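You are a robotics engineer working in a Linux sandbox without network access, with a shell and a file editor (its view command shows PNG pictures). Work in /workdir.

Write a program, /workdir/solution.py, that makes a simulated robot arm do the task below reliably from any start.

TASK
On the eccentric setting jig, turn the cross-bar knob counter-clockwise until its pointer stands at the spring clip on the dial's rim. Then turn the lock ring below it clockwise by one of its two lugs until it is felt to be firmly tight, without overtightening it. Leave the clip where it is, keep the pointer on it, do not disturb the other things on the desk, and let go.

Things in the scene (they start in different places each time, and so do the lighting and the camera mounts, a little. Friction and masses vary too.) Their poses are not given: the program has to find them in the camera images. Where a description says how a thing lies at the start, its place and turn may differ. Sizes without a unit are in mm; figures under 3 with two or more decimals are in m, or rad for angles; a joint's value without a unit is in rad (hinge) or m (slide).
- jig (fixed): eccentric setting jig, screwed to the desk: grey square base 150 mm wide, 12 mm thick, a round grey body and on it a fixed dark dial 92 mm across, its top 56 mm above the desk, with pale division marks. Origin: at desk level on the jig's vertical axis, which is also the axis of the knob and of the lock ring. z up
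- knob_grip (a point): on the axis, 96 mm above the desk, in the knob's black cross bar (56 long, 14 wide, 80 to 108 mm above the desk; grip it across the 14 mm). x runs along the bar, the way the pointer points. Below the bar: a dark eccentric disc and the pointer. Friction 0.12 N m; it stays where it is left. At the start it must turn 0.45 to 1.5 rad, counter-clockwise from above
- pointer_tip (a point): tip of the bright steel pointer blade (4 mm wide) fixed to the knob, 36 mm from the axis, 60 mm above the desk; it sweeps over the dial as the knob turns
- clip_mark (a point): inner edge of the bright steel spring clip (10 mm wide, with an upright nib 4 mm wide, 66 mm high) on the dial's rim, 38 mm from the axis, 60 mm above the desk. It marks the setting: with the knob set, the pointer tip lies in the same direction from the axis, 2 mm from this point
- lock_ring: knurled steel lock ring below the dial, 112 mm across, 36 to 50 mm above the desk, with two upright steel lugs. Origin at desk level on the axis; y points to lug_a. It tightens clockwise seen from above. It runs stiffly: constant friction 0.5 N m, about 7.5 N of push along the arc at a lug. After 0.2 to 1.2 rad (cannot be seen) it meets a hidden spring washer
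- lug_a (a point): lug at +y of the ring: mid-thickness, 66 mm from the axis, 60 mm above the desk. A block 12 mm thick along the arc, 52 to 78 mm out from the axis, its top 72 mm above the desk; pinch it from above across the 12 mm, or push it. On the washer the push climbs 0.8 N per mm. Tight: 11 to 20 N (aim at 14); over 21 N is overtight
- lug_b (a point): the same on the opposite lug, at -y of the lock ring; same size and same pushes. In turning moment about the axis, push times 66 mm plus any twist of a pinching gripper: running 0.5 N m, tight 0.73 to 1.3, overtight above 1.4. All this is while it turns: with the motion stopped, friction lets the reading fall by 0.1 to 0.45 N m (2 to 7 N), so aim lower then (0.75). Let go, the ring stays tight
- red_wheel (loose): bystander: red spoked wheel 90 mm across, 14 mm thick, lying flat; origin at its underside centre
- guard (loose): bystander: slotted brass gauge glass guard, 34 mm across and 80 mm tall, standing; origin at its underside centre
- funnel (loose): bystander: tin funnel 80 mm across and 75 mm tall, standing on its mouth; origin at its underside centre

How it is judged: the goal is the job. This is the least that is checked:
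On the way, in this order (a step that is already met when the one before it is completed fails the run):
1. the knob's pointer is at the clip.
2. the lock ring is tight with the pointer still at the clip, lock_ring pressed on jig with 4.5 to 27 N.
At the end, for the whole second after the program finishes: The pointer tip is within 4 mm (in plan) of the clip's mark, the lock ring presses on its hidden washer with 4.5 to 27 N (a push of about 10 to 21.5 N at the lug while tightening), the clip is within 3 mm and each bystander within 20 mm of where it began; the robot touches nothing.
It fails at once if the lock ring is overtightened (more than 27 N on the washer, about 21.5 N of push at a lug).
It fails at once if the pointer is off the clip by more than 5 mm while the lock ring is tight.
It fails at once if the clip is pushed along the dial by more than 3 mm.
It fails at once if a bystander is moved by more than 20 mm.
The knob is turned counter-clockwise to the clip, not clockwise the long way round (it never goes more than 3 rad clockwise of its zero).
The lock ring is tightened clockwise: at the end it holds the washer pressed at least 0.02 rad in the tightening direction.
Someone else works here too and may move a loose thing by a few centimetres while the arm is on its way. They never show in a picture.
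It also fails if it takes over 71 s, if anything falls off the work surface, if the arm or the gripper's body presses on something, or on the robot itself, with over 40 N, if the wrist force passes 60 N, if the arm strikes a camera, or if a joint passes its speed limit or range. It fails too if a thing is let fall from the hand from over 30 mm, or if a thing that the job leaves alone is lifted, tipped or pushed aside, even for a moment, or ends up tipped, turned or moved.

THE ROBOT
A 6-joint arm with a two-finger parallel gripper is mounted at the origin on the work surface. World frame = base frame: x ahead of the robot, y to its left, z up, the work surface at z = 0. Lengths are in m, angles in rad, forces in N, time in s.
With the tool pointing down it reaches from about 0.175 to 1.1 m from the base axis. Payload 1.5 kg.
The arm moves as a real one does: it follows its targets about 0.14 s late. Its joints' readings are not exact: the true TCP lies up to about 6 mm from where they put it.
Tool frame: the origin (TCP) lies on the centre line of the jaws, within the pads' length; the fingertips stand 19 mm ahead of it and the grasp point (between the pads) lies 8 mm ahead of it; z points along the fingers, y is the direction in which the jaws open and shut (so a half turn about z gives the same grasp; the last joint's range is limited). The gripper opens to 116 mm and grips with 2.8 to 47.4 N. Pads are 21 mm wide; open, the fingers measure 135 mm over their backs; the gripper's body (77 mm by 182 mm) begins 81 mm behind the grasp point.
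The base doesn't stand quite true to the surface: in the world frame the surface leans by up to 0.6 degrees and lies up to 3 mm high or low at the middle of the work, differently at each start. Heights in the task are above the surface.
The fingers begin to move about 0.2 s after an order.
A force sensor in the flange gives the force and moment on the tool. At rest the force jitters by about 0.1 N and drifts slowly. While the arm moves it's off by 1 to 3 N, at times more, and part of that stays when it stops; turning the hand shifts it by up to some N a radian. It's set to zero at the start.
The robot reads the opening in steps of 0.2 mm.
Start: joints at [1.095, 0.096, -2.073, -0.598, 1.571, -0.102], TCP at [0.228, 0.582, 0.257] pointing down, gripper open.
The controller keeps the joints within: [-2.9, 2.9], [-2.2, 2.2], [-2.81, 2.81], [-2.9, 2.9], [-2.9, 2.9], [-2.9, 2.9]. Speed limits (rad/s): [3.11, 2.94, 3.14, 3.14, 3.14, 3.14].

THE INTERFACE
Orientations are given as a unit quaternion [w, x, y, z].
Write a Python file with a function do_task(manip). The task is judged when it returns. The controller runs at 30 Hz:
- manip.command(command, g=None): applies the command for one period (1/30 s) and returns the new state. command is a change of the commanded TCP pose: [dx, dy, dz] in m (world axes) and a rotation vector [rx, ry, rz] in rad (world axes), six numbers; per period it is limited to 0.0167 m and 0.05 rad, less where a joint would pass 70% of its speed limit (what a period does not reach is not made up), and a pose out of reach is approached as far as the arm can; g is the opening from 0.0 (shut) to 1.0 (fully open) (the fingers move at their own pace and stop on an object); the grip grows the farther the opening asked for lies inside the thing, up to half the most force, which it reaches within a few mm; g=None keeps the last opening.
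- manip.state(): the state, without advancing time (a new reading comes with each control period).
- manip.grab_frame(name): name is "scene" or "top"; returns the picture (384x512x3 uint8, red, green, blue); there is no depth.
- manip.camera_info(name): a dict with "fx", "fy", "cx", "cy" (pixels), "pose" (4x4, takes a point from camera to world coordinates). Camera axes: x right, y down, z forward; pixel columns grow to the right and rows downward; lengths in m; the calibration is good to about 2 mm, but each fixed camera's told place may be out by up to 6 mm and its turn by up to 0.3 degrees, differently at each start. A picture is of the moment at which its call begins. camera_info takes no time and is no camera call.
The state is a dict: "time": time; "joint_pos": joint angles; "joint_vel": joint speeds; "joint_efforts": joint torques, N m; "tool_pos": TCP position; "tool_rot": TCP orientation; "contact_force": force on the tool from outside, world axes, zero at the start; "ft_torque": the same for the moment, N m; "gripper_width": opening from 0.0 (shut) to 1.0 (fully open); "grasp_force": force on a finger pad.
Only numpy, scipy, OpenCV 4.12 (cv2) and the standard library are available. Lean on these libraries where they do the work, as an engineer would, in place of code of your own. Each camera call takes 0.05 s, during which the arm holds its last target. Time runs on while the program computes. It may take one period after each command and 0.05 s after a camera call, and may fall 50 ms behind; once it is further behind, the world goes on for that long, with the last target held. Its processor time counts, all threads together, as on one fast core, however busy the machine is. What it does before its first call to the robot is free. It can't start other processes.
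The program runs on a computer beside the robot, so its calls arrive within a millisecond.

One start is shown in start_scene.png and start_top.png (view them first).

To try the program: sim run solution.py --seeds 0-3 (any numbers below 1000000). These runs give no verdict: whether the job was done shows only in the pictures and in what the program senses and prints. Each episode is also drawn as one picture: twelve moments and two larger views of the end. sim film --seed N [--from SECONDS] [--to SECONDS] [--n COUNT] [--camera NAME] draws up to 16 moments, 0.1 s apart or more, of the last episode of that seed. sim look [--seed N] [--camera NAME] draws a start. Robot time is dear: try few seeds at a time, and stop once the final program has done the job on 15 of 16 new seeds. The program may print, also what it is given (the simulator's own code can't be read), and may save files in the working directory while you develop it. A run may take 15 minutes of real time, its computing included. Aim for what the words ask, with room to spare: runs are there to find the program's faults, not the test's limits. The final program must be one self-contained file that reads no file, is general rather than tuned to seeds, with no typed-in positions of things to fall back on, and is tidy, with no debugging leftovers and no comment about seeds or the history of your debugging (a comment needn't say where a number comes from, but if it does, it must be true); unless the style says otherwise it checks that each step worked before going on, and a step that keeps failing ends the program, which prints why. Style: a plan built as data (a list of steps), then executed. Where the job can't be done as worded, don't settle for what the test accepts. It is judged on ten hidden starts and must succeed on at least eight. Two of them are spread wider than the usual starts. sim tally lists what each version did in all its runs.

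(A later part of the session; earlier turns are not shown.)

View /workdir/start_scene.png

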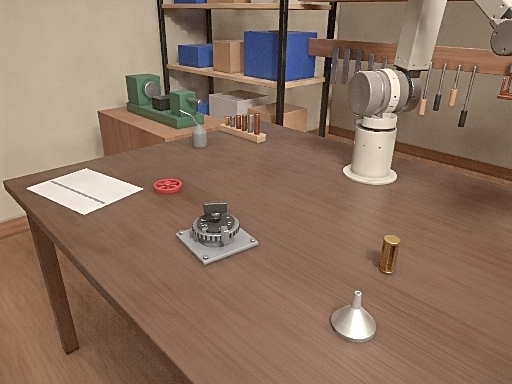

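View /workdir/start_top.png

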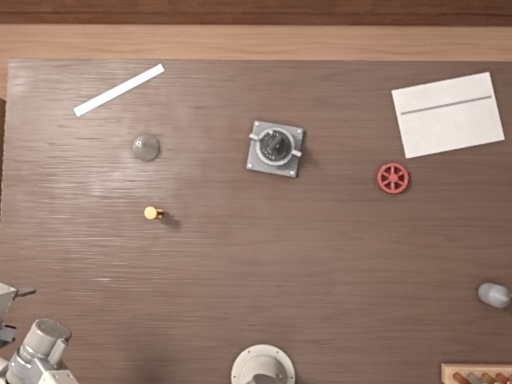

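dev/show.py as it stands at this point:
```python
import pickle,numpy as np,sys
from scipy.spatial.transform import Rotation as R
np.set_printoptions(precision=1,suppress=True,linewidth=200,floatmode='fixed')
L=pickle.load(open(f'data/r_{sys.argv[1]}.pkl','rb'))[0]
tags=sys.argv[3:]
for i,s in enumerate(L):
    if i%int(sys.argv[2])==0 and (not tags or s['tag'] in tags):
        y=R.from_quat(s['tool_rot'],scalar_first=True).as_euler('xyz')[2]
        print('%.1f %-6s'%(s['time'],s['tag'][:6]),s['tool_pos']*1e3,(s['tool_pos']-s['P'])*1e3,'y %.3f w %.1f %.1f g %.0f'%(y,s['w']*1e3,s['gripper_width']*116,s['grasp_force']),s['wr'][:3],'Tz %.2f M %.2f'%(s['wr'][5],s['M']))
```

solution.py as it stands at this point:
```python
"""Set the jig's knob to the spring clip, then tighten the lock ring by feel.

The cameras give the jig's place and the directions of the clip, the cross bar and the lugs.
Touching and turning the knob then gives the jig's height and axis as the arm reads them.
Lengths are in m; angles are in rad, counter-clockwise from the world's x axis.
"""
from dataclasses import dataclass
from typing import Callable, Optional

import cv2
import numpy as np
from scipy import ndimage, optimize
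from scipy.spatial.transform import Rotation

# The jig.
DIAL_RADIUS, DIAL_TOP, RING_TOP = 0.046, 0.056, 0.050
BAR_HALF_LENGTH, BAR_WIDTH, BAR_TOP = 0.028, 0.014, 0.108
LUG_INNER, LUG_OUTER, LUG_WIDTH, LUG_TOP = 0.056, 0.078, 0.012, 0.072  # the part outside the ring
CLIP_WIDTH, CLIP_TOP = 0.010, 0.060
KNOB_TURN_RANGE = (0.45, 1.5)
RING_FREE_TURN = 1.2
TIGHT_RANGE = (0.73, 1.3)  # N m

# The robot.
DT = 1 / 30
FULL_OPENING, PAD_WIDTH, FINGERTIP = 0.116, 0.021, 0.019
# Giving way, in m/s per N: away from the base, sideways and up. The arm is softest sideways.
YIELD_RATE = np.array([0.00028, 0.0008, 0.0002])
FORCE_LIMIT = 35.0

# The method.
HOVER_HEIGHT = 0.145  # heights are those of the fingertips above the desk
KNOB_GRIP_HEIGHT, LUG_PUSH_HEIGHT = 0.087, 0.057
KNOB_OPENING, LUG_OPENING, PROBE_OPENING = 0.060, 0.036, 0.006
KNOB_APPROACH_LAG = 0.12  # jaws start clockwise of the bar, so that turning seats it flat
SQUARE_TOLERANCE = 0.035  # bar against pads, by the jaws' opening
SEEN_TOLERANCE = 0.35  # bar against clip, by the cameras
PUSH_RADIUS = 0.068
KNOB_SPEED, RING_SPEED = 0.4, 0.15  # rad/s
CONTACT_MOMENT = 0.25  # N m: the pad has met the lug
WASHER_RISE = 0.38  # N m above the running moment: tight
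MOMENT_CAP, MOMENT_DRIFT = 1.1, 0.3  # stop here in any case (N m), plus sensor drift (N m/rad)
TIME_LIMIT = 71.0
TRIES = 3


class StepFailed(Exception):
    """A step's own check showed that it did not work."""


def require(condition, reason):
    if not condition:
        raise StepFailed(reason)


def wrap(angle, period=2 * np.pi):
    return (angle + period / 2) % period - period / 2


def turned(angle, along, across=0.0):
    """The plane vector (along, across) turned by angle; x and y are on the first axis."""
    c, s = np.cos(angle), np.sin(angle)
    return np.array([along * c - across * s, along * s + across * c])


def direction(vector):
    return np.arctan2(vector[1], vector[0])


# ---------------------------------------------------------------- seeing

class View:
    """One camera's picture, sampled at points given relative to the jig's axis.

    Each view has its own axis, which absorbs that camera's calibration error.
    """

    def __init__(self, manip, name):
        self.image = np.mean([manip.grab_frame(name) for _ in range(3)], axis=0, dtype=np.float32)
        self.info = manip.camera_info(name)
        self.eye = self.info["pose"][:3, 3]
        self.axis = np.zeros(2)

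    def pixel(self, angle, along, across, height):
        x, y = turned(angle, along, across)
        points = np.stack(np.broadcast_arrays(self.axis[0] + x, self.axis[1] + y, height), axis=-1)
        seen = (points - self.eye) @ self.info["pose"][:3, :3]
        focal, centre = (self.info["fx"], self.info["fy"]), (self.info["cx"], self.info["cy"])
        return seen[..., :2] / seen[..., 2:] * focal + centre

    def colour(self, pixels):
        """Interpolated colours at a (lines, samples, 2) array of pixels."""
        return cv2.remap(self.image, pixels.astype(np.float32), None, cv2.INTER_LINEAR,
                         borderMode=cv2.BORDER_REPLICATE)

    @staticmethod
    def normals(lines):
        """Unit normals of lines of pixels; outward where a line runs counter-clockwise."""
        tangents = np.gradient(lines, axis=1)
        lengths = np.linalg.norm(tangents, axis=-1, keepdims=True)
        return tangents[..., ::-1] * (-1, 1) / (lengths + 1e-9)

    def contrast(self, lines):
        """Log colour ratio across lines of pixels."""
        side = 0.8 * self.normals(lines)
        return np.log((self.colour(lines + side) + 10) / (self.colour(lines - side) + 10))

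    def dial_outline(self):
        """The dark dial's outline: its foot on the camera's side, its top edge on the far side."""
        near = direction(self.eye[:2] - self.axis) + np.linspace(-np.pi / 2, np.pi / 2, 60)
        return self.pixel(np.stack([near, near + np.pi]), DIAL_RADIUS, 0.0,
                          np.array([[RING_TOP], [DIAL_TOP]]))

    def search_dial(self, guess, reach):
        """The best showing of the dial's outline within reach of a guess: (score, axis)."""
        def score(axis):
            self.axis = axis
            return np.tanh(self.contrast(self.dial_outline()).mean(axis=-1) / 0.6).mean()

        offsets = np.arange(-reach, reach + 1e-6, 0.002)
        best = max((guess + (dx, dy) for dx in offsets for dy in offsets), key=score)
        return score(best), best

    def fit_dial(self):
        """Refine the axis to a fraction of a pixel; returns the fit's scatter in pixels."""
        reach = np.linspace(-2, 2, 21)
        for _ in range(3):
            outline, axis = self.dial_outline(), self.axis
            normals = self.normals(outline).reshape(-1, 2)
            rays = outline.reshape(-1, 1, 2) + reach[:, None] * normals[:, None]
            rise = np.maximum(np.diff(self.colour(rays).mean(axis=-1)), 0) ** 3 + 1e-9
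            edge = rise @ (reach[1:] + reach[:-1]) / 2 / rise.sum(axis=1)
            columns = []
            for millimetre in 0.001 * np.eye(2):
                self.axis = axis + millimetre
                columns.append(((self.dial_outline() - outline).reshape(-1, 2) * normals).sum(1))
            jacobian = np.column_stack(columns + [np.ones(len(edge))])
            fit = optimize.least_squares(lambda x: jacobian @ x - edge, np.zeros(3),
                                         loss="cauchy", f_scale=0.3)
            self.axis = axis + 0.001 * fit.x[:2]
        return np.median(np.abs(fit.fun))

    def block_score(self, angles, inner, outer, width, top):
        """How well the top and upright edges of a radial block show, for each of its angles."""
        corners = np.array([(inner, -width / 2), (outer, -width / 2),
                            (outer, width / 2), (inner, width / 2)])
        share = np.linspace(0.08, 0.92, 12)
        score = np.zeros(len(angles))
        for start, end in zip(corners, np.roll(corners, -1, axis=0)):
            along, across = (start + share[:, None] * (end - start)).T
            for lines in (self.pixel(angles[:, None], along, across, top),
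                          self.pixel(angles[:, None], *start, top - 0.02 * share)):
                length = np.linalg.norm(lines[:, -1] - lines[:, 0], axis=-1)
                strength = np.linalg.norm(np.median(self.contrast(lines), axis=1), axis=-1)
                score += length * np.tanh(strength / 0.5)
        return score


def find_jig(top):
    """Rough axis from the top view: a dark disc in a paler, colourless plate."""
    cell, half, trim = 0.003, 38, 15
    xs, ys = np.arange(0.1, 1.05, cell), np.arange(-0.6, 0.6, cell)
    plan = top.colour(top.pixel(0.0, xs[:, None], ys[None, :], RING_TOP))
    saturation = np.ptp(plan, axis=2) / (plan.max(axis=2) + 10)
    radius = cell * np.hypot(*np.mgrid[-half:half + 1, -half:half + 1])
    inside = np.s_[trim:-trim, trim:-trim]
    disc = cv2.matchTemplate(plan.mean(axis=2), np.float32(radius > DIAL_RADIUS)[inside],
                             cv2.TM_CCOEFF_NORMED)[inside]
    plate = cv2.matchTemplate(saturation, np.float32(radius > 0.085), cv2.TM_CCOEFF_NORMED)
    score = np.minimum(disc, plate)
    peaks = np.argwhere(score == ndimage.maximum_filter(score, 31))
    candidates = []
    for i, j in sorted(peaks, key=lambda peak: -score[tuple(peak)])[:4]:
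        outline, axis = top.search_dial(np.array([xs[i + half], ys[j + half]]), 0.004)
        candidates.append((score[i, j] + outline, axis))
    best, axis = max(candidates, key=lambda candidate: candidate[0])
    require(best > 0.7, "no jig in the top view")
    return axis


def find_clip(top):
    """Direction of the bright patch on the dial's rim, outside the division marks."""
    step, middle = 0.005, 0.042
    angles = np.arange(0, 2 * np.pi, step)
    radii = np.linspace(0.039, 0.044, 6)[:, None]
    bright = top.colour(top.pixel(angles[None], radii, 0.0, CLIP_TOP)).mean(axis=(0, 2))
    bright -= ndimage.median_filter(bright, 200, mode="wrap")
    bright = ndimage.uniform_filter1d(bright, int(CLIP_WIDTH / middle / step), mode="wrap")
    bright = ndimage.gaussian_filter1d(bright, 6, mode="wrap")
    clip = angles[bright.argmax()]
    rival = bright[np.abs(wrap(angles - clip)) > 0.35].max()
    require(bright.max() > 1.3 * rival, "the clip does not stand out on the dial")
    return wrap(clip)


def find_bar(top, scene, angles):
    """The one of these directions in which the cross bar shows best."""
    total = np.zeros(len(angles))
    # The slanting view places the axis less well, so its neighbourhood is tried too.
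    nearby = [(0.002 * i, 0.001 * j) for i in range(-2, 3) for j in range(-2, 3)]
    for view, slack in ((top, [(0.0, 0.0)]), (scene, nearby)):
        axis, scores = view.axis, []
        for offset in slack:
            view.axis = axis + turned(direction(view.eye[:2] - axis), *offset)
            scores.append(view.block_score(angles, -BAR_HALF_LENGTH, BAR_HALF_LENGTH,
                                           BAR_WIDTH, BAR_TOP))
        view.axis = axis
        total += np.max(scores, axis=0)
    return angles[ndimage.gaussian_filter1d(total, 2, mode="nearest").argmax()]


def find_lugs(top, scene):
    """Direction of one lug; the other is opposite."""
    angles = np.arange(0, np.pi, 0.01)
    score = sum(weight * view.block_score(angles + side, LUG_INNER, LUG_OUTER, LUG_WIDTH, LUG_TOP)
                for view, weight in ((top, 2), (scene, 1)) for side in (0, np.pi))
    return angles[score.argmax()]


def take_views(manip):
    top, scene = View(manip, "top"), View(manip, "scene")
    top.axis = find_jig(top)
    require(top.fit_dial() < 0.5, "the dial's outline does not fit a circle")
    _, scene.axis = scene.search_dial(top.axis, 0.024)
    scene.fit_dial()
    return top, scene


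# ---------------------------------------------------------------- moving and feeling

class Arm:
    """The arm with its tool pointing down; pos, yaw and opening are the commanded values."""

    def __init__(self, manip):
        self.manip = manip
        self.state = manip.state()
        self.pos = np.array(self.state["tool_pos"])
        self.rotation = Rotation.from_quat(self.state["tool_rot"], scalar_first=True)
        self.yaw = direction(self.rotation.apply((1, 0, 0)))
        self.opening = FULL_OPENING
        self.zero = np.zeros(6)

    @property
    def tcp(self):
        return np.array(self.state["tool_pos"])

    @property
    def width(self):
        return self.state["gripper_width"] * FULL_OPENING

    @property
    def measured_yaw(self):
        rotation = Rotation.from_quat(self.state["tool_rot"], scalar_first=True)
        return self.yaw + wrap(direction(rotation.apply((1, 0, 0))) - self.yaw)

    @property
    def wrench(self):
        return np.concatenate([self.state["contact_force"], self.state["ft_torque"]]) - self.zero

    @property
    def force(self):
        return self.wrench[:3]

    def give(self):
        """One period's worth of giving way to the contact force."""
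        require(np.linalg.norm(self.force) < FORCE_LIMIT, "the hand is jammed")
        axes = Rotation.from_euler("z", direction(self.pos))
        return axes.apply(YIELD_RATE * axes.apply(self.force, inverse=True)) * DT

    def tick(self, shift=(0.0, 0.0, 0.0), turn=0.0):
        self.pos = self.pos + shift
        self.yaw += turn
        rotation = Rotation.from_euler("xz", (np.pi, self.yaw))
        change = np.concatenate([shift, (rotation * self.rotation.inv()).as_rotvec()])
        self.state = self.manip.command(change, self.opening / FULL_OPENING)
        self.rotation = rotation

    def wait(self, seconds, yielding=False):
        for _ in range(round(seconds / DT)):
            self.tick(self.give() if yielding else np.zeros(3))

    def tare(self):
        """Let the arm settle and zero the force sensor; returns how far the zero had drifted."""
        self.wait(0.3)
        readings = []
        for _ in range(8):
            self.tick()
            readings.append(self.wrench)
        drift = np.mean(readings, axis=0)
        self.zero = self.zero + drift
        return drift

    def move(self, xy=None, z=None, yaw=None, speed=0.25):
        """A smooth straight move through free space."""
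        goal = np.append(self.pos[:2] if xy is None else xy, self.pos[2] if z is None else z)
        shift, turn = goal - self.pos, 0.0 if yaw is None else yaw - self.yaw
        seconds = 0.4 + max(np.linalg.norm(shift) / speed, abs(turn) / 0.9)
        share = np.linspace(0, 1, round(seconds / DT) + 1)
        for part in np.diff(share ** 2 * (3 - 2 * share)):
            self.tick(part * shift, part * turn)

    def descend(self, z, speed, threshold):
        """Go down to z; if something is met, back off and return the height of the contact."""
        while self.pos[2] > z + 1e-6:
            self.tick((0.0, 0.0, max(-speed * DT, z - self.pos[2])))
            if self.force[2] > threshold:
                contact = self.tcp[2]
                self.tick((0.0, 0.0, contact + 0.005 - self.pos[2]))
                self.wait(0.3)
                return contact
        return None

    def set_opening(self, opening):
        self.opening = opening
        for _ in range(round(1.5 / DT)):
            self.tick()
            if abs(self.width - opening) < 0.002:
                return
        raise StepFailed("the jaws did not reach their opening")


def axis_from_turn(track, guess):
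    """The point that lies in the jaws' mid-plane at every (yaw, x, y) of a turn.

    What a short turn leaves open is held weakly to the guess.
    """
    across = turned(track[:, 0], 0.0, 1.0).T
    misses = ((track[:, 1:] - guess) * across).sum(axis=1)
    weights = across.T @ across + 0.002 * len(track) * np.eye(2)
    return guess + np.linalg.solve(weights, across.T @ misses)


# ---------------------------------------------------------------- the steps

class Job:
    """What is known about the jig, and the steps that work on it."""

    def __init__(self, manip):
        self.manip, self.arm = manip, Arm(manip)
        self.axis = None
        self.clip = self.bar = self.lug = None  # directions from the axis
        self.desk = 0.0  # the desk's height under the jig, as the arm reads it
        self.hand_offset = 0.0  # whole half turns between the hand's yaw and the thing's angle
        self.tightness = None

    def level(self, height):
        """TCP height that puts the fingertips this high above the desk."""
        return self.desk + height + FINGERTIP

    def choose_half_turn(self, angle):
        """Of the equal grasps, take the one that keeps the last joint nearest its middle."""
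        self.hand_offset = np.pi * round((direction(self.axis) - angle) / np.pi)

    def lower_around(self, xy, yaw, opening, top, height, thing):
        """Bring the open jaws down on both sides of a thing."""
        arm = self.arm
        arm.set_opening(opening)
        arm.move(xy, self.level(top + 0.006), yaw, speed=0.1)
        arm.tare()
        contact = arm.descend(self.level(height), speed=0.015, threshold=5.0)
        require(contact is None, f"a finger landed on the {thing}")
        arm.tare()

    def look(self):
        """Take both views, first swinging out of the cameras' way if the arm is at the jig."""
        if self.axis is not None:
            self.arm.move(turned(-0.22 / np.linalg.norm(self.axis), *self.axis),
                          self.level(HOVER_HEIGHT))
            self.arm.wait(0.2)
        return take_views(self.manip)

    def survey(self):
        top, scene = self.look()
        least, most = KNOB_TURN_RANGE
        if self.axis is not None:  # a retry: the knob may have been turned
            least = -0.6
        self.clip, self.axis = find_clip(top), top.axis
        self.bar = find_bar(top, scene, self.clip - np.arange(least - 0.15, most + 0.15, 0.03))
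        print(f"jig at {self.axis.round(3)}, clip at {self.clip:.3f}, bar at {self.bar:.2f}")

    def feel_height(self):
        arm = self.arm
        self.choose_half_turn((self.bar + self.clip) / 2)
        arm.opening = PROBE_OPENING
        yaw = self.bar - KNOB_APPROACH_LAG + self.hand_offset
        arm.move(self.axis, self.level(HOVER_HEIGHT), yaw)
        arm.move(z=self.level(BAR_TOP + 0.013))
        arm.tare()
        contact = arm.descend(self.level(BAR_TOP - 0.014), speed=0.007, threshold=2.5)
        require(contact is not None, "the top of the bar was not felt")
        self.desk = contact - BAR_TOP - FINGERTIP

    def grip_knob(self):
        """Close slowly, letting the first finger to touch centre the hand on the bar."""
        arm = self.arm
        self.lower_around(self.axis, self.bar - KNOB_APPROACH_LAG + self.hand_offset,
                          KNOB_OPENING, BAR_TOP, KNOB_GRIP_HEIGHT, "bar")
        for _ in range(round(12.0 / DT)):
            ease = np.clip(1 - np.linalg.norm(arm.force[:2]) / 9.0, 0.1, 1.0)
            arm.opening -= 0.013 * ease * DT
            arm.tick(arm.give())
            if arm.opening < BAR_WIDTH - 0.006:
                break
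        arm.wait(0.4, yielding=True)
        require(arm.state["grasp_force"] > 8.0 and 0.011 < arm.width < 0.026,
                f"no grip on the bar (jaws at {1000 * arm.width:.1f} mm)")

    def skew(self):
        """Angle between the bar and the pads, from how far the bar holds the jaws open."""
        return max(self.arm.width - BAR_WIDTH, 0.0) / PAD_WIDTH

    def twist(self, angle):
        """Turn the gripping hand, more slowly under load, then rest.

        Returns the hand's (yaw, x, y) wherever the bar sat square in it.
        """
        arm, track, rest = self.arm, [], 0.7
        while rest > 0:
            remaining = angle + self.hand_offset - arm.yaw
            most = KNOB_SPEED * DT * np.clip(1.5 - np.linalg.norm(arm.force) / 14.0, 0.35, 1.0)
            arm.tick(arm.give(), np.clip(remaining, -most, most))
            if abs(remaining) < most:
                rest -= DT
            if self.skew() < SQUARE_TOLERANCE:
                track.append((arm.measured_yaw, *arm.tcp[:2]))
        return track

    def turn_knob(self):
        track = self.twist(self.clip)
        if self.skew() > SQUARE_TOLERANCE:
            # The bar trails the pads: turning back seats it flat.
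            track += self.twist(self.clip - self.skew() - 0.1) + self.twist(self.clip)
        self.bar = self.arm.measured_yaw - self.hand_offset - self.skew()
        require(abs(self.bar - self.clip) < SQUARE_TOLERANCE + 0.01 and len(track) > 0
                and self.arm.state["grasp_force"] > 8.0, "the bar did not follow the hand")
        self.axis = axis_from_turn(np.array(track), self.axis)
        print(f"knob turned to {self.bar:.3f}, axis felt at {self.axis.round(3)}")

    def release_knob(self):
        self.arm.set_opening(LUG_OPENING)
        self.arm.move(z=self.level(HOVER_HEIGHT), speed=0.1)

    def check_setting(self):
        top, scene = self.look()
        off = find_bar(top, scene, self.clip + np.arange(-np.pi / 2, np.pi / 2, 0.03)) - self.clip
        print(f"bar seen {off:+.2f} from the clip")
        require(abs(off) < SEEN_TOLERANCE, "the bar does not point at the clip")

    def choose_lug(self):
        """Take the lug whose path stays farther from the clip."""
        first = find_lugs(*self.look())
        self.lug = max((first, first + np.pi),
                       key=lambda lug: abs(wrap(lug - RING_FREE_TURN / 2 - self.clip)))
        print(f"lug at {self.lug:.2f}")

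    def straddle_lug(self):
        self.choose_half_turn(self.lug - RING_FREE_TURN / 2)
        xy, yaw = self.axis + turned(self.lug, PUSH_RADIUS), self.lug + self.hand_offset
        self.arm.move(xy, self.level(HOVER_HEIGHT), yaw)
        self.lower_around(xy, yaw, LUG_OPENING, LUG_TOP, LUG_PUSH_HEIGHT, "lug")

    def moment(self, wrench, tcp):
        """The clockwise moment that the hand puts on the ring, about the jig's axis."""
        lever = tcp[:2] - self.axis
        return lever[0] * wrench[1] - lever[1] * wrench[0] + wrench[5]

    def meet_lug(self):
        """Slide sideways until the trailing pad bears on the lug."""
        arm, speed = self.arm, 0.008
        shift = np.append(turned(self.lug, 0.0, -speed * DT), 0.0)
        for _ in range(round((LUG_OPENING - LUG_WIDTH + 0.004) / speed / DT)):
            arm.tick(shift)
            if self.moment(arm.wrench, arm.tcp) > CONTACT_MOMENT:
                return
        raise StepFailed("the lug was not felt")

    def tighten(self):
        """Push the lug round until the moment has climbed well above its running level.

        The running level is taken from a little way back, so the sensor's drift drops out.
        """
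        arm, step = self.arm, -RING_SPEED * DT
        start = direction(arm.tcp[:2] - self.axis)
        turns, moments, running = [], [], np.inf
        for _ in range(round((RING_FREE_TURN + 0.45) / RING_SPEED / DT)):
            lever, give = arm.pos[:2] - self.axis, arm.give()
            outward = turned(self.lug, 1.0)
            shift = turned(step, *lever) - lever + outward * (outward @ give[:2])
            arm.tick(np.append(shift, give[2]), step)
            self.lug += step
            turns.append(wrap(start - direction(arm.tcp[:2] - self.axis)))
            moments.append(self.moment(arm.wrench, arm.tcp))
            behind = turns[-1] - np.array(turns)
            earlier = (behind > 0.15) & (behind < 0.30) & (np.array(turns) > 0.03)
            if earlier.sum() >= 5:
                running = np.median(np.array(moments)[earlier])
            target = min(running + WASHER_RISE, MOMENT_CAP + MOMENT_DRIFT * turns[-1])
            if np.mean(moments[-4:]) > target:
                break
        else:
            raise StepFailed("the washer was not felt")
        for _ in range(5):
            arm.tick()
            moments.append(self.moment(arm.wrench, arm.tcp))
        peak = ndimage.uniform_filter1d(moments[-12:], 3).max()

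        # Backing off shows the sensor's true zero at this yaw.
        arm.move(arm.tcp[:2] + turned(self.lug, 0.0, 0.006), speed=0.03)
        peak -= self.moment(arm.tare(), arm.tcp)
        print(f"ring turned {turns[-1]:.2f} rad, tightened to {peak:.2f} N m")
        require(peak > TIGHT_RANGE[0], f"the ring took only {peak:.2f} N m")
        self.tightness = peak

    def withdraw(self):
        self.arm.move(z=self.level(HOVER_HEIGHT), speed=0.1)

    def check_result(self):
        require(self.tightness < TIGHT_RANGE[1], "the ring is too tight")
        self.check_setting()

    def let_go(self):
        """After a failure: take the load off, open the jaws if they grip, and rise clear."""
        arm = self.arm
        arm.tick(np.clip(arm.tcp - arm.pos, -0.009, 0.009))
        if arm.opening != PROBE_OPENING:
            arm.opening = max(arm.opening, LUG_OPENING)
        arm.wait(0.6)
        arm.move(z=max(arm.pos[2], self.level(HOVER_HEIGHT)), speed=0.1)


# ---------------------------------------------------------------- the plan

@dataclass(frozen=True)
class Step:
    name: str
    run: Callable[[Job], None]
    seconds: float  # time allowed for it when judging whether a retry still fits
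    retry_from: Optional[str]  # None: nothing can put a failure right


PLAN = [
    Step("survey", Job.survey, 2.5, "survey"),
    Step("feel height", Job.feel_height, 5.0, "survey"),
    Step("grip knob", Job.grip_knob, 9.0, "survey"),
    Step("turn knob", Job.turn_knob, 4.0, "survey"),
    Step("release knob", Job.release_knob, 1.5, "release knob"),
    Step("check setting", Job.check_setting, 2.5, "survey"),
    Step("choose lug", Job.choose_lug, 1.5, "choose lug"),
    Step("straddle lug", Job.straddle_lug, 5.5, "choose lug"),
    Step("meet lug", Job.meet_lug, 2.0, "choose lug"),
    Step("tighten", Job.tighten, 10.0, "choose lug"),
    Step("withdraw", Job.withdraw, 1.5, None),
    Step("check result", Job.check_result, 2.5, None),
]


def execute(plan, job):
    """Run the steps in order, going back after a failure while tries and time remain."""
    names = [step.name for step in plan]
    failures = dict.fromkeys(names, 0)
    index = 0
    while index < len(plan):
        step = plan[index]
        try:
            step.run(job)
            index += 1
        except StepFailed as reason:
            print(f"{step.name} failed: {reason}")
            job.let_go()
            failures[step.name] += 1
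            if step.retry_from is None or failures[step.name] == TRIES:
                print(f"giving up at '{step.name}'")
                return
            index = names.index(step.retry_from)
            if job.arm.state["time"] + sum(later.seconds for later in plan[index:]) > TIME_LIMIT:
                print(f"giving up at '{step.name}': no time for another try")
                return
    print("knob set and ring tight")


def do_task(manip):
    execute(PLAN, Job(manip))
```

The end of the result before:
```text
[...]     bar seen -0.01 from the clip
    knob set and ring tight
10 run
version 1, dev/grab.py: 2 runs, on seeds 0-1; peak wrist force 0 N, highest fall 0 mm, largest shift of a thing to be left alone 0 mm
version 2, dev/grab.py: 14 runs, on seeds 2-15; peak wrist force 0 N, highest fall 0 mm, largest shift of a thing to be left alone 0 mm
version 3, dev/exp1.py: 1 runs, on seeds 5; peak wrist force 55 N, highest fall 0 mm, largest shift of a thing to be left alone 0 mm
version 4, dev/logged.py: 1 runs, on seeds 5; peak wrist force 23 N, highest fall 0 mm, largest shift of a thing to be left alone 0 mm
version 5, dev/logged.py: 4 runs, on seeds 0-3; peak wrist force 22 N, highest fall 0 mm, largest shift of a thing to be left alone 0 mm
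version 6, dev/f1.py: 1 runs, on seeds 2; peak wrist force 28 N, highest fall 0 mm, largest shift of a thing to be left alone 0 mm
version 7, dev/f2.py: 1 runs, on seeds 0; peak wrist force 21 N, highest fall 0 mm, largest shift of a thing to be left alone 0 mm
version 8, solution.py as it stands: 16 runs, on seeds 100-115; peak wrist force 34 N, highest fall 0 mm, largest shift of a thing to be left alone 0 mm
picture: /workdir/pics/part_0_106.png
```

```bash
cd /workdir; cat solution.py dev/tail.py > dev/logged.py; sim run dev/logged.py --seeds 107 | head -5; k=$(ls -t data | head -1 | sed 's/r_//;s/.pkl//'); echo $k; python3 dev/show.py $k 4 grip_knob turn_knob let_go | awk '$1>12.5 && $1<24'
```

View /workdir/pics/part_0_106.png

```text
seed 107: ran (63.0 s, 0.9 s of it while the program computed)
  peaks (forces smoothed over 0.04 s; joint_speed as a share of its limit): {'wrist_N': 34.17, 'joint_speed': 0.23}
  printed:
    jig at [ 0.484 -0.023], clip at 0.780, bar at -0.57
    turn knob failed: the hand is jammed
264
12.7 grip_k [484.3 -22.2 110.3] [0.1 0.4 0.7] y -0.690 w 33.3 36.2 g 0 [ 0.4 -0.2  0.1] Tz 0.00 M 0.00
12.8 grip_k [484.3 -22.2 110.3] [0.1 0.5 0.7] y -0.690 w 31.6 34.5 g 0 [ 0.2 -0.1 -0.2] Tz 0.00 M 0.00
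12.9 grip_k [484.3 -22.2 110.3] [0.1 0.5 0.7] y -0.690 w 29.9 32.8 g 0 [-0.1 -0.0 -0.2] Tz 0.01 M 0.01
13.1 grip_k [484.3 -22.2 110.3] [0.1 0.5 0.7] y -0.690 w 28.2 31.1 g 0 [-0.1 -0.1 -0.1] Tz -0.00 M -0.00
13.2 grip_k [484.3 -22.2 110.3] [0.1 0.5 0.7] y -0.690 w 26.5 29.4 g 0 [ 0.1 -0.1 -0.0] Tz 0.01 M 0.01
13.3 grip_k [484.3 -22.2 110.3] [0.1 0.5 0.7] y -0.690 w 24.8 27.7 g 0 [ 0.1 -0.0  0.1] Tz 0.00 M 0.00
13.5 grip_k [484.3 -22.2 110.3] [0.1 0.5 0.7] y -0.690 w 23.1 26.0 g 0 [-0.0 -0.3  0.0] Tz 0.00 M 0.00
13.6 grip_k [484.6 -21.7 110.5] [0.3 0.8 0.9] y -0.690 w 22.2 24.4 g 4 [ 6.1  3.3 -5.3] Tz 0.02 M 0.02
13.7 grip_k [484.9 -21.1 110.6] [0.2 0.7 1.3] y -0.690 w 22.0 22.9 g 6 [ 12.2   6.2 -10.2] Tz 0.04 M 0.03
13.9 grip_k [485.2 -20.8 110.5] [0.0 0.5 1.4] y -0.689 w 21.8 22.2 g 3 [ 9.4  3.6 -4.2] Tz 0.03 M 0.02
14.0 grip_k [485.3 -20.6 110.3] [-0.1  0.5  1.2] y -0.688 w 21.4 22.1 g 2 [5.5 1.1 1.3] Tz 0.01 M 0.00
14.1 grip_k [485.2 -20.4 110.1] [-0.3  0.5  1.0] y -0.689 w 20.5 21.9 g 2 [4.0 1.7 3.1] Tz 0.03 M 0.03
14.3 grip_k [485.2 -20.1 110.0] [-0.5  0.6  0.7] y -0.689 w 19.8 21.2 g 3 [5.8 2.2 3.5] Tz 0.03 M 0.02
14.4 grip_k [485.4 -19.8 110.0] [-0.6  0.6  0.7] y -0.689 w 19.6 20.3 g 3 [9.4 2.1 1.3] Tz 0.01 M -0.01
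14.5 grip_k [485.6 -19.6 110.0] [-0.8  0.6  0.7] y -0.689 w 19.4 19.8 g 3 [8.0 2.2 1.1] Tz 0.02 M -0.01
14.7 grip_k [485.6 -19.4 109.9] [-1.0  0.6  0.4] y -0.689 w 18.9 19.7 g 2 [5.5 2.0 3.0] Tz 0.03 M 0.01
14.8 grip_k [485.6 -19.2 109.7] [-1.2  0.5  0.3] y -0.689 w 18.1 19.3 g 2 [4.6 2.1 2.8] Tz 0.02 M 0.01
14.9 grip_k [485.9 -19.0 109.7] [-1.0  0.5  0.2] y -0.690 w 17.1 18.8 g 2 [1.6 2.9 2.7] Tz 0.03 M 0.03
15.1 grip_k [486.2 -18.7 109.8] [-0.8  0.4  0.1] y -0.690 w 16.0 18.0 g 2 [0.7 3.2 2.1] Tz 0.03 M 0.03
15.2 grip_k [486.4 -18.3 109.9] [-0.5  0.4  0.2] y -0.690 w 15.0 16.9 g 2 [ 2.3  3.8 -0.6] Tz 0.03 M 0.03
15.3 grip_k [486.7 -18.0 109.9] [-0.5  0.3  0.3] y -0.689 w 14.3 15.9 g 8 [ 4.1  3.6 -3.4] Tz 0.08 M 0.07
15.5 grip_k [486.7 -18.0 109.9] [-0.5 -0.0  0.4] y -0.690 w 13.3 15.2 g 19 [ 2.2  2.2 -1.3] Tz 0.15 M 0.14
15.6 grip_k [486.8 -18.0 109.9] [-0.5 -0.1  0.4] y -0.690 w 11.9 15.2 g 22 [-0.1  0.7 -0.2] Tz 0.11 M 0.12
15.7 grip_k [486.8 -17.9 109.9] [-0.5 -0.1  0.4] y -0.690 w 10.4 15.2 g 22 [-1.4 -0.4 -0.0] Tz 0.11 M 0.12
15.9 grip_k [486.8 -18.0 109.9] [-0.4  0.0  0.4] y -0.690 w 9.0 15.2 g 22 [-2.0 -0.9  0.0] Tz 0.12 M 0.13
16.0 grip_k [486.8 -18.0 109.8] [-0.3  0.1  0.4] y -0.690 w 7.8 15.2 g 22 [-2.3 -0.9 -0.3] Tz 0.13 M 0.14
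16.1 grip_k [486.8 -17.9 109.9] [-0.2  0.2  0.4] y -0.690 w 7.8 15.2 g 22 [-2.9 -1.0 -0.5] Tz 0.13 M 0.14
16.3 grip_k [486.8 -17.9 109.8] [-0.1  0.4  0.4] y -0.690 w 7.8 15.2 g 22 [-2.8 -1.6  0.1] Tz 0.13 M 0.14
16.4 grip_k [486.8 -17.9 109.9] [0.0 0.6 0.4] y -0.690 w 7.8 15.2 g 22 [-3.2 -2.5 -0.1] Tz 0.13 M 0.14
16.5 turn_k [486.7 -17.9 109.8] [0.1 0.9 0.3] y -0.678 w 7.8 14.7 g 22 [-8.5 -1.7  5.0] Tz 0.12 M 0.15
16.7 turn_k [486.7 -17.8 109.8] [0.4 1.1 0.1] y -0.641 w 7.8 14.2 g 23 [-8.6 -1.9  5.1] Tz 0.08 M 0.11
16.8 turn_k [486.7 -17.9 109.8] [0.7 1.4 0.0] y -0.599 w 7.8 13.8 g 24 [-5.3 -3.1  1.3] Tz -0.15 M -0.13
16.9 turn_k [486.7 -17.8 109.8] [0.9 1.8 0.0] y -0.551 w 7.8 13.8 g 24 [-3.8 -2.9  0.8] Tz -0.13 M -0.12
17.1 turn_k [486.7 -17.8 109.8] [1.1 2.1 0.0] y -0.498 w 7.8 13.8 g 24 [-3.5 -2.7  0.2] Tz -0.12 M -0.11
17.2 turn_k [486.8 -17.8 109.8] [1.2 2.5 0.0] y -0.445 w 7.8 13.8 g 24 [-2.4 -2.7 -0.5] Tz -0.13 M -0.13
17.3 turn_k [486.8 -17.7 109.8] [1.3 2.8 0.0] y -0.391 w 7.8 13.8 g 24 [-1.6 -2.7 -1.1] Tz -0.13 M -0.13
17.5 turn_k [486.8 -17.7 109.8] [1.4 3.1 0.1] y -0.337 w 7.8 13.8 g 24 [-0.9 -2.4 -1.4] Tz -0.12 M -0.13
17.6 turn_k [486.8 -17.6 109.8] [1.4 3.4 0.1] y -0.283 w 7.8 13.8 g 24 [-0.0 -2.8 -2.0] Tz -0.12 M -0.13
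17.7 turn_k [486.8 -17.6 109.8] [1.4 3.7 0.2] y -0.229 w 7.8 13.8 g 24 [ 0.3 -2.1 -2.5] Tz -0.14 M -0.15
17.9 turn_k [486.8 -17.5 109.8] [1.4 4.0 0.3] y -0.175 w 7.8 13.8 g 24 [ 0.8 -2.3 -3.0] Tz -0.13 M -0.14
18.0 turn_k [486.8 -17.5 109.8] [1.4 4.2 0.3] y -0.122 w 7.8 13.8 g 24 [-0.4  0.0 -1.8] Tz -0.14 M -0.14
18.1 turn_k [486.8 -17.5 109.8] [1.5 4.1 0.3] y -0.068 w 7.8 13.8 g 24 [-1.0  1.4 -1.3] Tz -0.13 M -0.12
18.3 turn_k [486.8 -17.5 109.8] [1.5 4.0 0.3] y -0.015 w 7.8 14.0 g 24 [-1.3  1.4 -0.5] Tz -0.15 M -0.14
18.4 turn_k [486.8 -17.4 109.8] [1.6 3.9 0.4] y 0.038 w 7.8 14.0 g 24 [-1.6  1.8 -0.3] Tz -0.14 M -0.13
18.5 turn_k [486.8 -17.4 109.8] [1.6 3.7 0.4] y 0.091 w 7.8 14.0 g 24 [-0.6  2.0 -0.7] Tz -0.14 M -0.13
18.7 turn_k [486.8 -17.3 109.8] [1.6 3.5 0.4] y 0.144 w 7.8 14.0 g 24 [-1.9  1.9 -0.4] Tz -0.15 M -0.13
18.8 turn_k [486.8 -17.3 109.8] [1.7 3.3 0.4] y 0.197 w 7.8 14.0 g 24 [-1.5  2.2 -0.0] Tz -0.13 M -0.12
18.9 turn_k [486.8 -17.2 109.8] [1.7 3.1 0.4] y 0.250 w 7.8 14.0 g 24 [-1.6  2.5  0.6] Tz -0.14 M -0.12
19.1 turn_k [486.8 -17.2 109.8] [1.8 2.9 0.3] y 0.303 w 7.8 14.0 g 24 [-2.1  3.5  1.1] Tz -0.12 M -0.10
19.2 turn_k [486.8 -17.1 109.8] [1.9 2.7 0.3] y 0.356 w 7.8 14.0 g 24 [-3.0  2.3  0.8] Tz -0.14 M -0.11
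19.3 turn_k [486.8 -17.1 109.8] [2.0 2.4 0.3] y 0.409 w 7.8 14.0 g 24 [-3.5  3.3  2.7] Tz -0.12 M -0.09
19.5 turn_k [486.8 -17.1 109.8] [2.1 2.1 0.2] y 0.461 w 7.8 14.0 g 24 [-4.1  3.8  2.6] Tz -0.10 M -0.07
19.6 turn_k [486.8 -17.0 109.8] [2.2 1.7 0.1] y 0.514 w 7.8 14.0 g 24 [-5.7  4.0  3.5] Tz -0.12 M -0.08
19.7 turn_k [486.8 -17.0 109.7] [ 2.5  1.4 -0.0] y 0.565 w 7.8 14.0 g 24 [-6.4  4.1  3.9] Tz -0.10 M -0.05
19.9 turn_k [486.8 -16.9 109.7] [ 2.7  1.0 -0.2] y 0.612 w 7.8 14.0 g 24 [-6.5  3.9  6.4] Tz -0.12 M -0.07
20.0 turn_k [486.7 -16.9 109.8] [ 2.9  0.6 -0.3] y 0.655 w 7.8 14.0 g 24 [-5.6  4.2  3.3] Tz -0.11 M -0.07
20.1 turn_k [486.7 -16.9 109.8] [ 2.8  0.3 -0.1] y 0.701 w 7.8 14.0 g 24 [ 0.8  3.2 -4.8] Tz -0.10 M -0.09
20.3 turn_k [486.7 -16.7 109.8] [ 2.8  0.2 -0.0] y 0.749 w 7.8 14.0 g 24 [-0.2 -0.8 -3.6] Tz -0.07 M -0.07
20.4 turn_k [486.5 -16.7 109.9] [2.6 0.4 0.2] y 0.772 w 7.8 14.0 g 24 [  4.5  -1.6 -13.9] Tz -0.07 M -0.10
20.5 let_go [486.4 -16.7 110.0] [-0.0 -0.0 -0.0] y 0.777 w 7.8 14.0 g 24 [ 18.9  -4.0 -29.2] Tz -0.09 M -0.21
20.7 let_go [486.4 -16.7 109.9] [-0.0 -0.0 -0.0] y 0.778 w 36.0 14.0 g 24 [ 19.1  -4.0 -28.9] Tz -0.08 M -0.20
20.8 let_go [486.5 -16.4 110.1] [0.0 0.3 0.1] y 0.779 w 36.0 18.5 g 0 [ 3.2 -1.2  1.3] Tz 0.03 M 0.01
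20.9 let_go [486.6 -16.1 110.1] [0.1 0.6 0.2] y 0.779 w 36.0 33.2 g 0 [ 2.5 -1.3 -0.6] Tz 0.04 M 0.02
21.1 let_go [486.5 -16.0 110.1] [0.1 0.7 0.2] y 0.779 w 36.0 35.9 g 0 [ 2.6 -1.5 -0.4] Tz 0.03 M 0.01
21.2 let_go [486.6 -16.1 110.3] [ 0.2  0.6 -0.4] y 0.780 w 36.0 36.1 g 0 [ 2.7 -1.6 -0.1] Tz 0.02 M 0.00
21.3 let_go [487.0 -16.3 112.1] [ 0.5  0.5 -4.2] y 0.780 w 36.0 36.1 g 0 [ 3.0 -1.5 -0.5] Tz 0.03 M 0.01
21.5 let_go [485.3 -16.0 116.5] [-1.1  0.7 -9.3] y 0.780 w 36.0 36.1 g 0 [ 2.6 -0.8 -0.6] Tz 0.04 M 0.02
21.6 let_go [485.0 -16.0 125.7] [ -1.4   0.7 -11.5] y 0.780 w 36.0 36.1 g 0 [ 2.4 -1.4 -0.8] Tz 0.03 M 0.02
21.7 let_go [486.4 -16.2 138.2] [ -0.0   0.5 -10.8] y 0.780 w 36.0 36.1 g 0 [ 2.5 -1.2 -0.9] Tz 0.05 M 0.03
21.9 let_go [486.8 -16.3 150.1] [ 0.4  0.4 -9.0] y 0.780 w 36.0 36.1 g 0 [ 2.8 -0.9 -0.7] Tz 0.04 M 0.02
22.0 let_go [486.9 -16.3 160.1] [ 0.5  0.4 -5.8] y 0.780 w 36.0 36.1 g 0 [ 2.7 -1.4 -1.5] Tz 0.03 M 0.01
```

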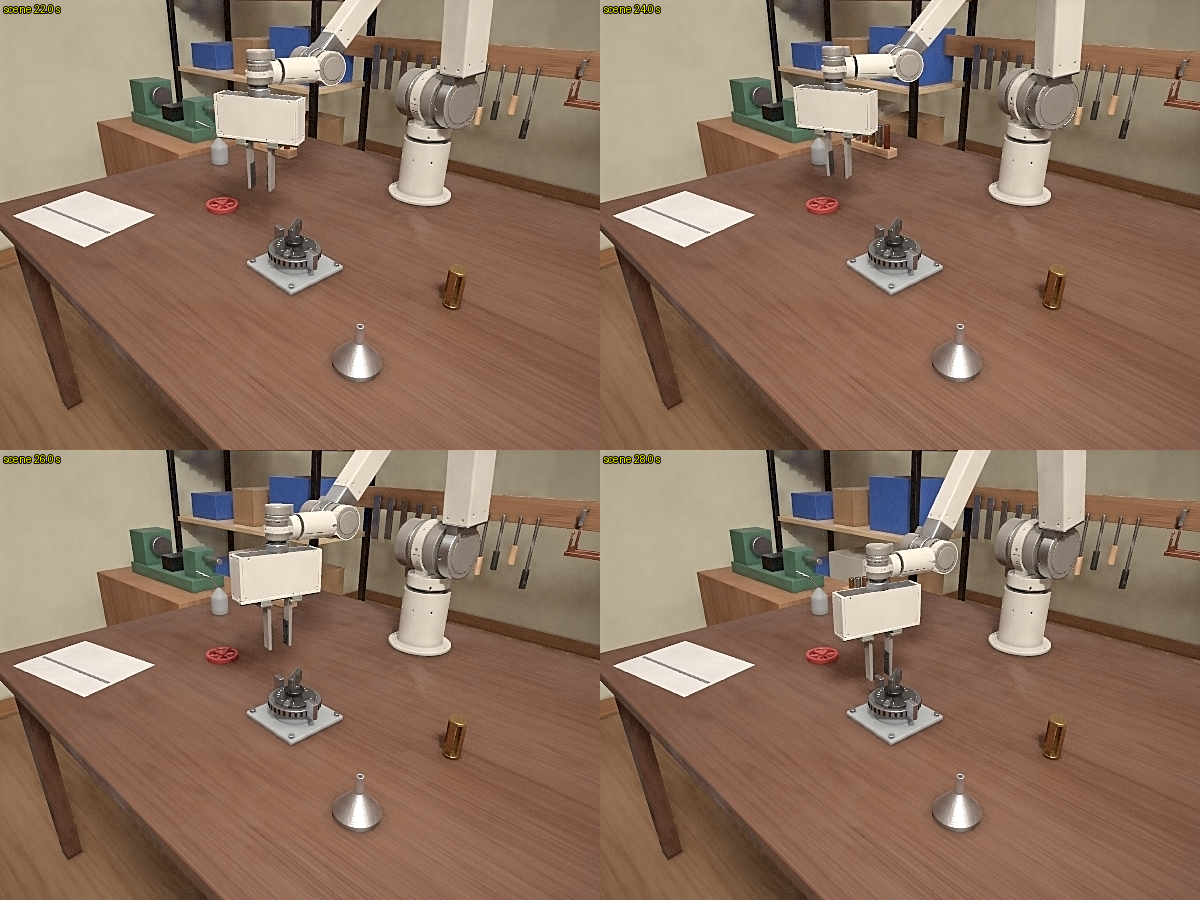

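```bash
cd /workdir; python3 - <<'E'
s=open('solution.py').read()
def rep(a,b):
    global s
    assert s.count(a)==1,a
    s=s.replace(a,b)
rep("FORCE_LIMIT = 35.0\n","YIELD_DEAD_BAND, FORCE_LIMIT = 2.5, 35.0\n")
rep("""        require(np.linalg.norm(self.force) < FORCE_LIMIT, "the hand is jammed")
""","""        size = np.linalg.norm(self.force)
        require(size < FORCE_LIMIT, "the hand is jammed")
        load = self.force * (1 - YIELD_DEAD_BAND / max(size, YIELD_DEAD_BAND))
""")
rep("axes.apply(self.force, inverse=True)","axes.apply(load, inverse=True)")
rep("to the contact force.\"\"\"","to the contact force, ignoring what may be drift.\"\"\"")
rep("KNOB_APPROACH_LAG =","KNOB_SQUEEZE = 0.0009  # a light grip: the pads slip before the stiff arm can strain the knob\nMIN_GRIP = 4.0  # N\nKNOB_APPROACH_LAG =")
rep("""        for _ in range(round(12.0 / DT)):
            ease = np.clip(1 - np.linalg.norm(arm.force[:2]) / 9.0, 0.1, 1.0)
            arm.opening -= 0.013 * ease * DT
            arm.tick(arm.give())
            if arm.opening < BAR_WIDTH - 0.006:
                break
        arm.wait(0.4, yielding=True)
""","""        closed = BAR_WIDTH - KNOB_SQUEEZE
        for _ in range(round(12.0 / DT)):
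            ease = np.clip(1 - np.linalg.norm(arm.force[:2]) / 11.0, 0.1, 1.0)
            arm.opening = max(arm.opening - 0.013 * ease * DT, closed)
            arm.tick(arm.give())
            if arm.opening == closed:
                break
        arm.wait(0.6, yielding=True)
""")
s=s.replace('["grasp_force"] > 8.0','["grasp_force"] > MIN_GRIP')
open('solution.py','w').write(s)
E
cat solution.py dev/tail.py > dev/logged.py; for s in 107 110 112; do sim run dev/logged.py --seeds $s | grep -v drawn; k=$(ls -t data | head -1 | sed 's/r_//;s/.pkl//'); python3 dev/show.py $k 9 turn_knob let_go; done
```

```text
seed 107: ran (43.67 s, 0.67 s of it while the program computed)
  peaks (forces smoothed over 0.04 s; joint_speed as a share of its limit): {'wrist_N': 17.7, 'joint_speed': 0.23}
  printed:
    jig at [ 0.484 -0.023], clip at 0.780, bar at -0.57
    knob turned to 0.778, axis felt at [ 0.486 -0.017]
    bar seen -0.01 from the clip
    lug at 4.57
    ring turned 0.74 rad, tightened to 0.97 N m
    bar seen -0.01 from the clip
    knob set and ring tight
    key 264 desk 0.0036
1 run
16.7 turn_k [486.7 -18.0 109.8] [-0.9  0.3 -0.4] y -0.653 w 13.1 14.0 g 23 [-0.0  0.2  7.7] Tz 0.06 M 0.06
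17.0 turn_k [486.8 -18.0 109.9] [-0.9  0.3 -0.5] y -0.542 w 13.1 13.8 g 24 [3.7 0.9 1.8] Tz -0.15 M -0.17
17.3 turn_k [486.8 -17.9 109.9] [-1.1  0.1 -0.5] y -0.422 w 13.1 13.8 g 24 [ 5.3  3.1 -0.3] Tz -0.16 M -0.17
17.6 turn_k [486.9 -17.7 109.9] [-1.3  0.3 -0.4] y -0.302 w 13.1 13.8 g 24 [ 6.0 -0.5 -2.3] Tz -0.13 M -0.16
17.9 turn_k [486.9 -17.6 109.9] [-1.6  0.4 -0.3] y -0.183 w 13.1 13.8 g 24 [ 5.7  0.8 -3.9] Tz -0.14 M -0.17
18.2 turn_k [487.0 -17.5 109.9] [-1.9  0.4 -0.2] y -0.065 w 13.1 13.8 g 24 [ 4.7  0.7 -2.8] Tz -0.13 M -0.15
18.5 turn_k [487.0 -17.4 109.9] [-1.8  0.3 -0.4] y 0.053 w 13.1 13.8 g 24 [-0.9  1.3  6.5] Tz -0.14 M -0.13
18.8 turn_k [487.0 -17.2 109.9] [-1.7  0.3 -0.7] y 0.172 w 13.1 13.8 g 24 [-1.6  1.0  7.6] Tz -0.11 M -0.10
19.1 turn_k [487.0 -17.1 109.8] [-1.7  0.2 -1.1] y 0.281 w 13.1 13.8 g 24 [-1.3  1.0 10.0] Tz -0.12 M -0.11
19.4 turn_k [487.0 -17.0 109.8] [-1.5  0.1 -1.7] y 0.370 w 13.1 13.8 g 24 [-3.0  1.3 13.7] Tz -0.11 M -0.09
19.7 turn_k [487.0 -16.9 109.8] [-1.3  0.1 -2.5] y 0.426 w 13.1 13.8 g 24 [-4.0  0.4 16.3] Tz -0.11 M -0.09
20.0 turn_k [486.8 -16.9 109.9] [-1.8  0.2 -2.4] y 0.500 w 13.1 14.0 g 24 [ 13.0  -1.1 -10.1] Tz -0.12 M -0.19
20.3 turn_k [486.8 -16.8 109.9] [-2.5  0.2 -2.0] y 0.563 w 13.1 14.0 g 24 [ 9.1  0.9 -7.3] Tz -0.10 M -0.15
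20.6 turn_k [486.8 -16.7 109.9] [-3.0  0.2 -1.7] y 0.646 w 13.1 14.0 g 24 [ 4.8 -1.9 -5.9] Tz -0.10 M -0.13
20.9 turn_k [486.8 -16.6 109.9] [-3.2  0.4 -1.6] y 0.754 w 13.1 14.0 g 24 [ 1.6 -0.1 -1.5] Tz -0.09 M -0.10
21.2 turn_k [486.8 -16.6 109.9] [-3.0  0.4 -1.7] y 0.778 w 13.1 14.0 g 24 [-5.0  0.8  1.9] Tz -0.09 M -0.06
21.5 turn_k [486.8 -16.6 109.9] [-2.8  0.3 -1.8] y 0.779 w 13.1 14.0 g 24 [-4.7  0.8  2.4] Tz -0.11 M -0.08
seed 110: ran (43.75 s, 0.62 s of it while the program computed)
  peaks (forces smoothed over 0.04 s; joint_speed as a share of its limit): {'wrist_N': 22.93, 'joint_speed': 0.24}
  printed:
    jig at [ 0.515 -0.106], clip at 0.740, bar at -0.58
    knob turned to 0.741, axis felt at [ 0.529 -0.107]
    bar seen +0.05 from the clip
    lug at 4.63
    ring turned 0.69 rad, tightened to 0.99 N m
    bar seen +0.08 from the clip
    knob set and ring tight
    key 306 desk 0.0041
1 run
16.7 turn_k [ 517.5 -101.3  110.5] [-0.7  0.6 -0.6] y -0.639 w 13.1 15.9 g 21 [1.2 0.2 7.8] Tz 0.14 M 0.14
17.0 turn_k [ 517.4 -101.2  110.4] [-0.9  0.5 -0.9] y -0.529 w 13.1 14.0 g 23 [1.4 0.6 7.0] Tz 0.06 M 0.05
17.3 turn_k [ 517.0 -102.0  110.4] [-1.0  0.3 -1.6] y -0.429 w 13.1 14.0 g 24 [-7.1 -4.8 16.7] Tz -0.19 M -0.17
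17.6 turn_k [ 516.7 -102.5  110.4] [-0.6  1.4 -2.4] y -0.378 w 13.1 14.0 g 24 [ -0.1 -11.2   6.8] Tz -0.21 M -0.23
17.9 turn_k [ 516.4 -103.3  110.4] [-0.7  2.9 -2.6] y -0.318 w 13.1 14.0 g 24 [ 0.9 -8.1  5.4] Tz -0.18 M -0.19
18.2 turn_k [ 516.1 -104.5  110.4] [-1.0  3.0 -2.8] y -0.228 w 13.1 14.0 g 24 [ 2.0 -7.4  4.7] Tz -0.17 M -0.18
18.5 turn_k [ 515.9 -105.7  110.4] [-1.2  3.1 -3.0] y -0.129 w 13.1 13.8 g 24 [ 2.2 -8.1  3.1] Tz -0.15 M -0.15
18.8 turn_k [ 515.7 -107.0  110.5] [-1.4  3.2 -2.9] y -0.030 w 13.1 13.8 g 24 [ 7.0 -8.8 -3.8] Tz -0.14 M -0.13
19.1 turn_k [ 515.7 -108.0  110.5] [-1.9  3.7 -2.5] y 0.041 w 13.1 13.8 g 24 [ 10.2  -8.1 -10.8] Tz -0.15 M -0.13
19.4 turn_k [ 515.7 -108.6  110.5] [-2.6  4.2 -1.8] y 0.085 w 13.1 13.8 g 24 [ 11.1  -6.2 -14.1] Tz -0.12 M -0.09
19.7 turn_k [ 515.9 -109.4  110.5] [-2.6  3.9 -1.5] y 0.143 w 13.1 13.8 g 24 [-2.5 -1.5  0.1] Tz -0.05 M -0.06
20.0 turn_k [ 516.2 -110.7  110.5] [-2.4  2.9 -1.3] y 0.254 w 13.1 14.0 g 24 [ 1.9 -5.6 -6.4] Tz -0.10 M -0.09
20.3 turn_k [ 516.5 -112.0  110.5] [-2.1  2.7 -1.0] y 0.354 w 13.1 14.0 g 24 [ 3.7 -6.3 -6.4] Tz -0.09 M -0.08
20.6 turn_k [ 517.0 -113.1  110.5] [-1.8  2.6 -0.7] y 0.450 w 13.1 14.0 g 24 [ 5.5 -6.8 -6.5] Tz -0.11 M -0.08
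20.9 turn_k [ 517.5 -114.2  110.5] [-1.6  2.6 -0.5] y 0.540 w 13.1 14.0 g 24 [ 6.4 -6.3 -4.6] Tz -0.09 M -0.05
21.2 turn_k [ 518.1 -115.2  110.5] [-1.3  2.5 -0.2] y 0.630 w 13.1 14.0 g 24 [ 7.8 -5.9 -4.4] Tz -0.08 M -0.02
21.5 turn_k [ 518.8 -116.0  110.6] [-1.0  2.4 -0.0] y 0.716 w 13.1 14.0 g 24 [ 8.9 -5.5 -4.1] Tz -0.08 M -0.01
21.8 turn_k [ 519.1 -116.5  110.5] [-1.0  2.3 -0.1] y 0.741 w 13.1 14.0 g 24 [0.5 0.9 4.9] Tz 0.05 M 0.06
22.1 turn_k [ 519.2 -116.5  110.5] [-1.0  1.7 -0.3] y 0.742 w 13.1 14.0 g 24 [-0.9  4.0  6.1] Tz 0.09 M 0.10
seed 112: ran (38.07 s, 0.27 s of it while the program computed)
  peaks (forces smoothed over 0.04 s; joint_speed as a share of its limit): {'wrist_N': 40.34, 'joint_speed': 0.21}
  printed:
    jig at [0.571 0.09 ], clip at 0.295, bar at -1.00
    turn knob failed: the hand is jammed
    jig at [0.572 0.09 ], clip at 0.310, bar at -0.98
    turn knob failed: the hand is jammed
    giving up at 'turn knob': no time for another try
    key 754 desk 0.0014
1 run
15.8 turn_k [569.7  90.8 107.3] [-0.3  2.7 -1.9] y -1.111 w 13.1 14.4 g 23 [ 12.1   2.0 -15.2] Tz 0.08 M 0.08
16.1 turn_k [569.7  90.6 107.3] [-1.4  2.3 -0.9] y -1.076 w 13.1 14.0 g 23 [ 16.1   2.1 -20.3] Tz -0.01 M -0.02
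16.4 turn_k [569.6  90.5 107.2] [-2.2  2.3 -0.2] y -1.032 w 13.1 14.0 g 23 [ 3.3 -0.3 -9.2] Tz -0.12 M -0.12
16.7 turn_k [569.3  90.2 107.1] [-1.6  1.5 -0.5] y -0.949 w 13.1 14.0 g 24 [-24.0   0.5  14.2] Tz -0.26 M -0.26
17.0 let_go [569.1  90.1 107.0] [-0.1 -0.1 -0.0] y -0.911 w 36.0 14.0 g 24 [-22.7  -3.0  29.4] Tz -0.26 M -0.26
17.3 let_go [569.4  90.1 107.2] [ 0.3 -0.0  0.1] y -0.907 w 36.0 34.5 g 0 [ 0.2 -0.2 -0.3] Tz 0.01 M 0.01
17.6 let_go [569.6  90.1 107.4] [ 0.5 -0.0 -2.5] y -0.907 w 36.0 36.1 g 0 [ 0.2 -0.4 -0.0] Tz 0.01 M 0.01
17.9 let_go [568.1  90.1 119.6] [ -1.0  -0.1 -10.9] y -0.907 w 36.0 36.1 g 0 [ 0.9 -0.8 -0.6] Tz 0.01 M 0.01
18.2 let_go [567.7  90.0 144.5] [ -1.5  -0.1 -10.8] y -0.907 w 36.0 36.1 g 0 [-0.6 -0.2 -1.2] Tz -0.00 M -0.00
34.5 turn_k [569.6  90.4 107.1] [-2.3  3.2 -0.4] y -1.082 w 13.1 14.5 g 23 [ 15.2  -1.2 -19.4] Tz 0.13 M 0.13
34.8 turn_k [569.8  90.2 106.9] [-3.1  3.4  0.4] y -1.041 w 13.1 14.0 g 23 [ 5.7  0.2 -5.2] Tz -0.06 M -0.06
35.1 turn_k [569.6  89.9 106.8] [-2.5  2.8 -0.3] y -0.962 w 13.1 14.0 g 24 [-22.3   0.5  22.4] Tz -0.24 M -0.25
35.4 let_go [569.5  89.9 106.6] [-0.1 -0.1 -0.2] y -0.939 w 36.0 15.6 g 0 [-24.5  -1.5  30.3] Tz -0.24 M -0.25
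35.7 let_go [570.0  89.9 107.0] [ 0.4 -0.0  0.2] y -0.938 w 36.0 35.9 g 0 [ 0.1  0.2 -0.0] Tz -0.00 M -0.00
36.0 let_go [570.7  89.8 109.1] [ 1.1 -0.1 -5.7] y -0.937 w 36.0 36.1 g 0 [ 0.2 -0.2 -0.8] Tz -0.01 M -0.01
36.3 let_go [566.8  89.6 126.1] [ -2.8  -0.4 -12.9] y -0.937 w 36.0 36.1 g 0 [ 0.2  0.3 -0.5] Tz -0.00 M -0.00
36.6 let_go [569.4  90.5 153.3] [-0.2  0.5 -7.8] y -0.936 w 36.0 36.1 g 0 [0.1 0.1 0.3] Tz -0.01 M -0.01
```

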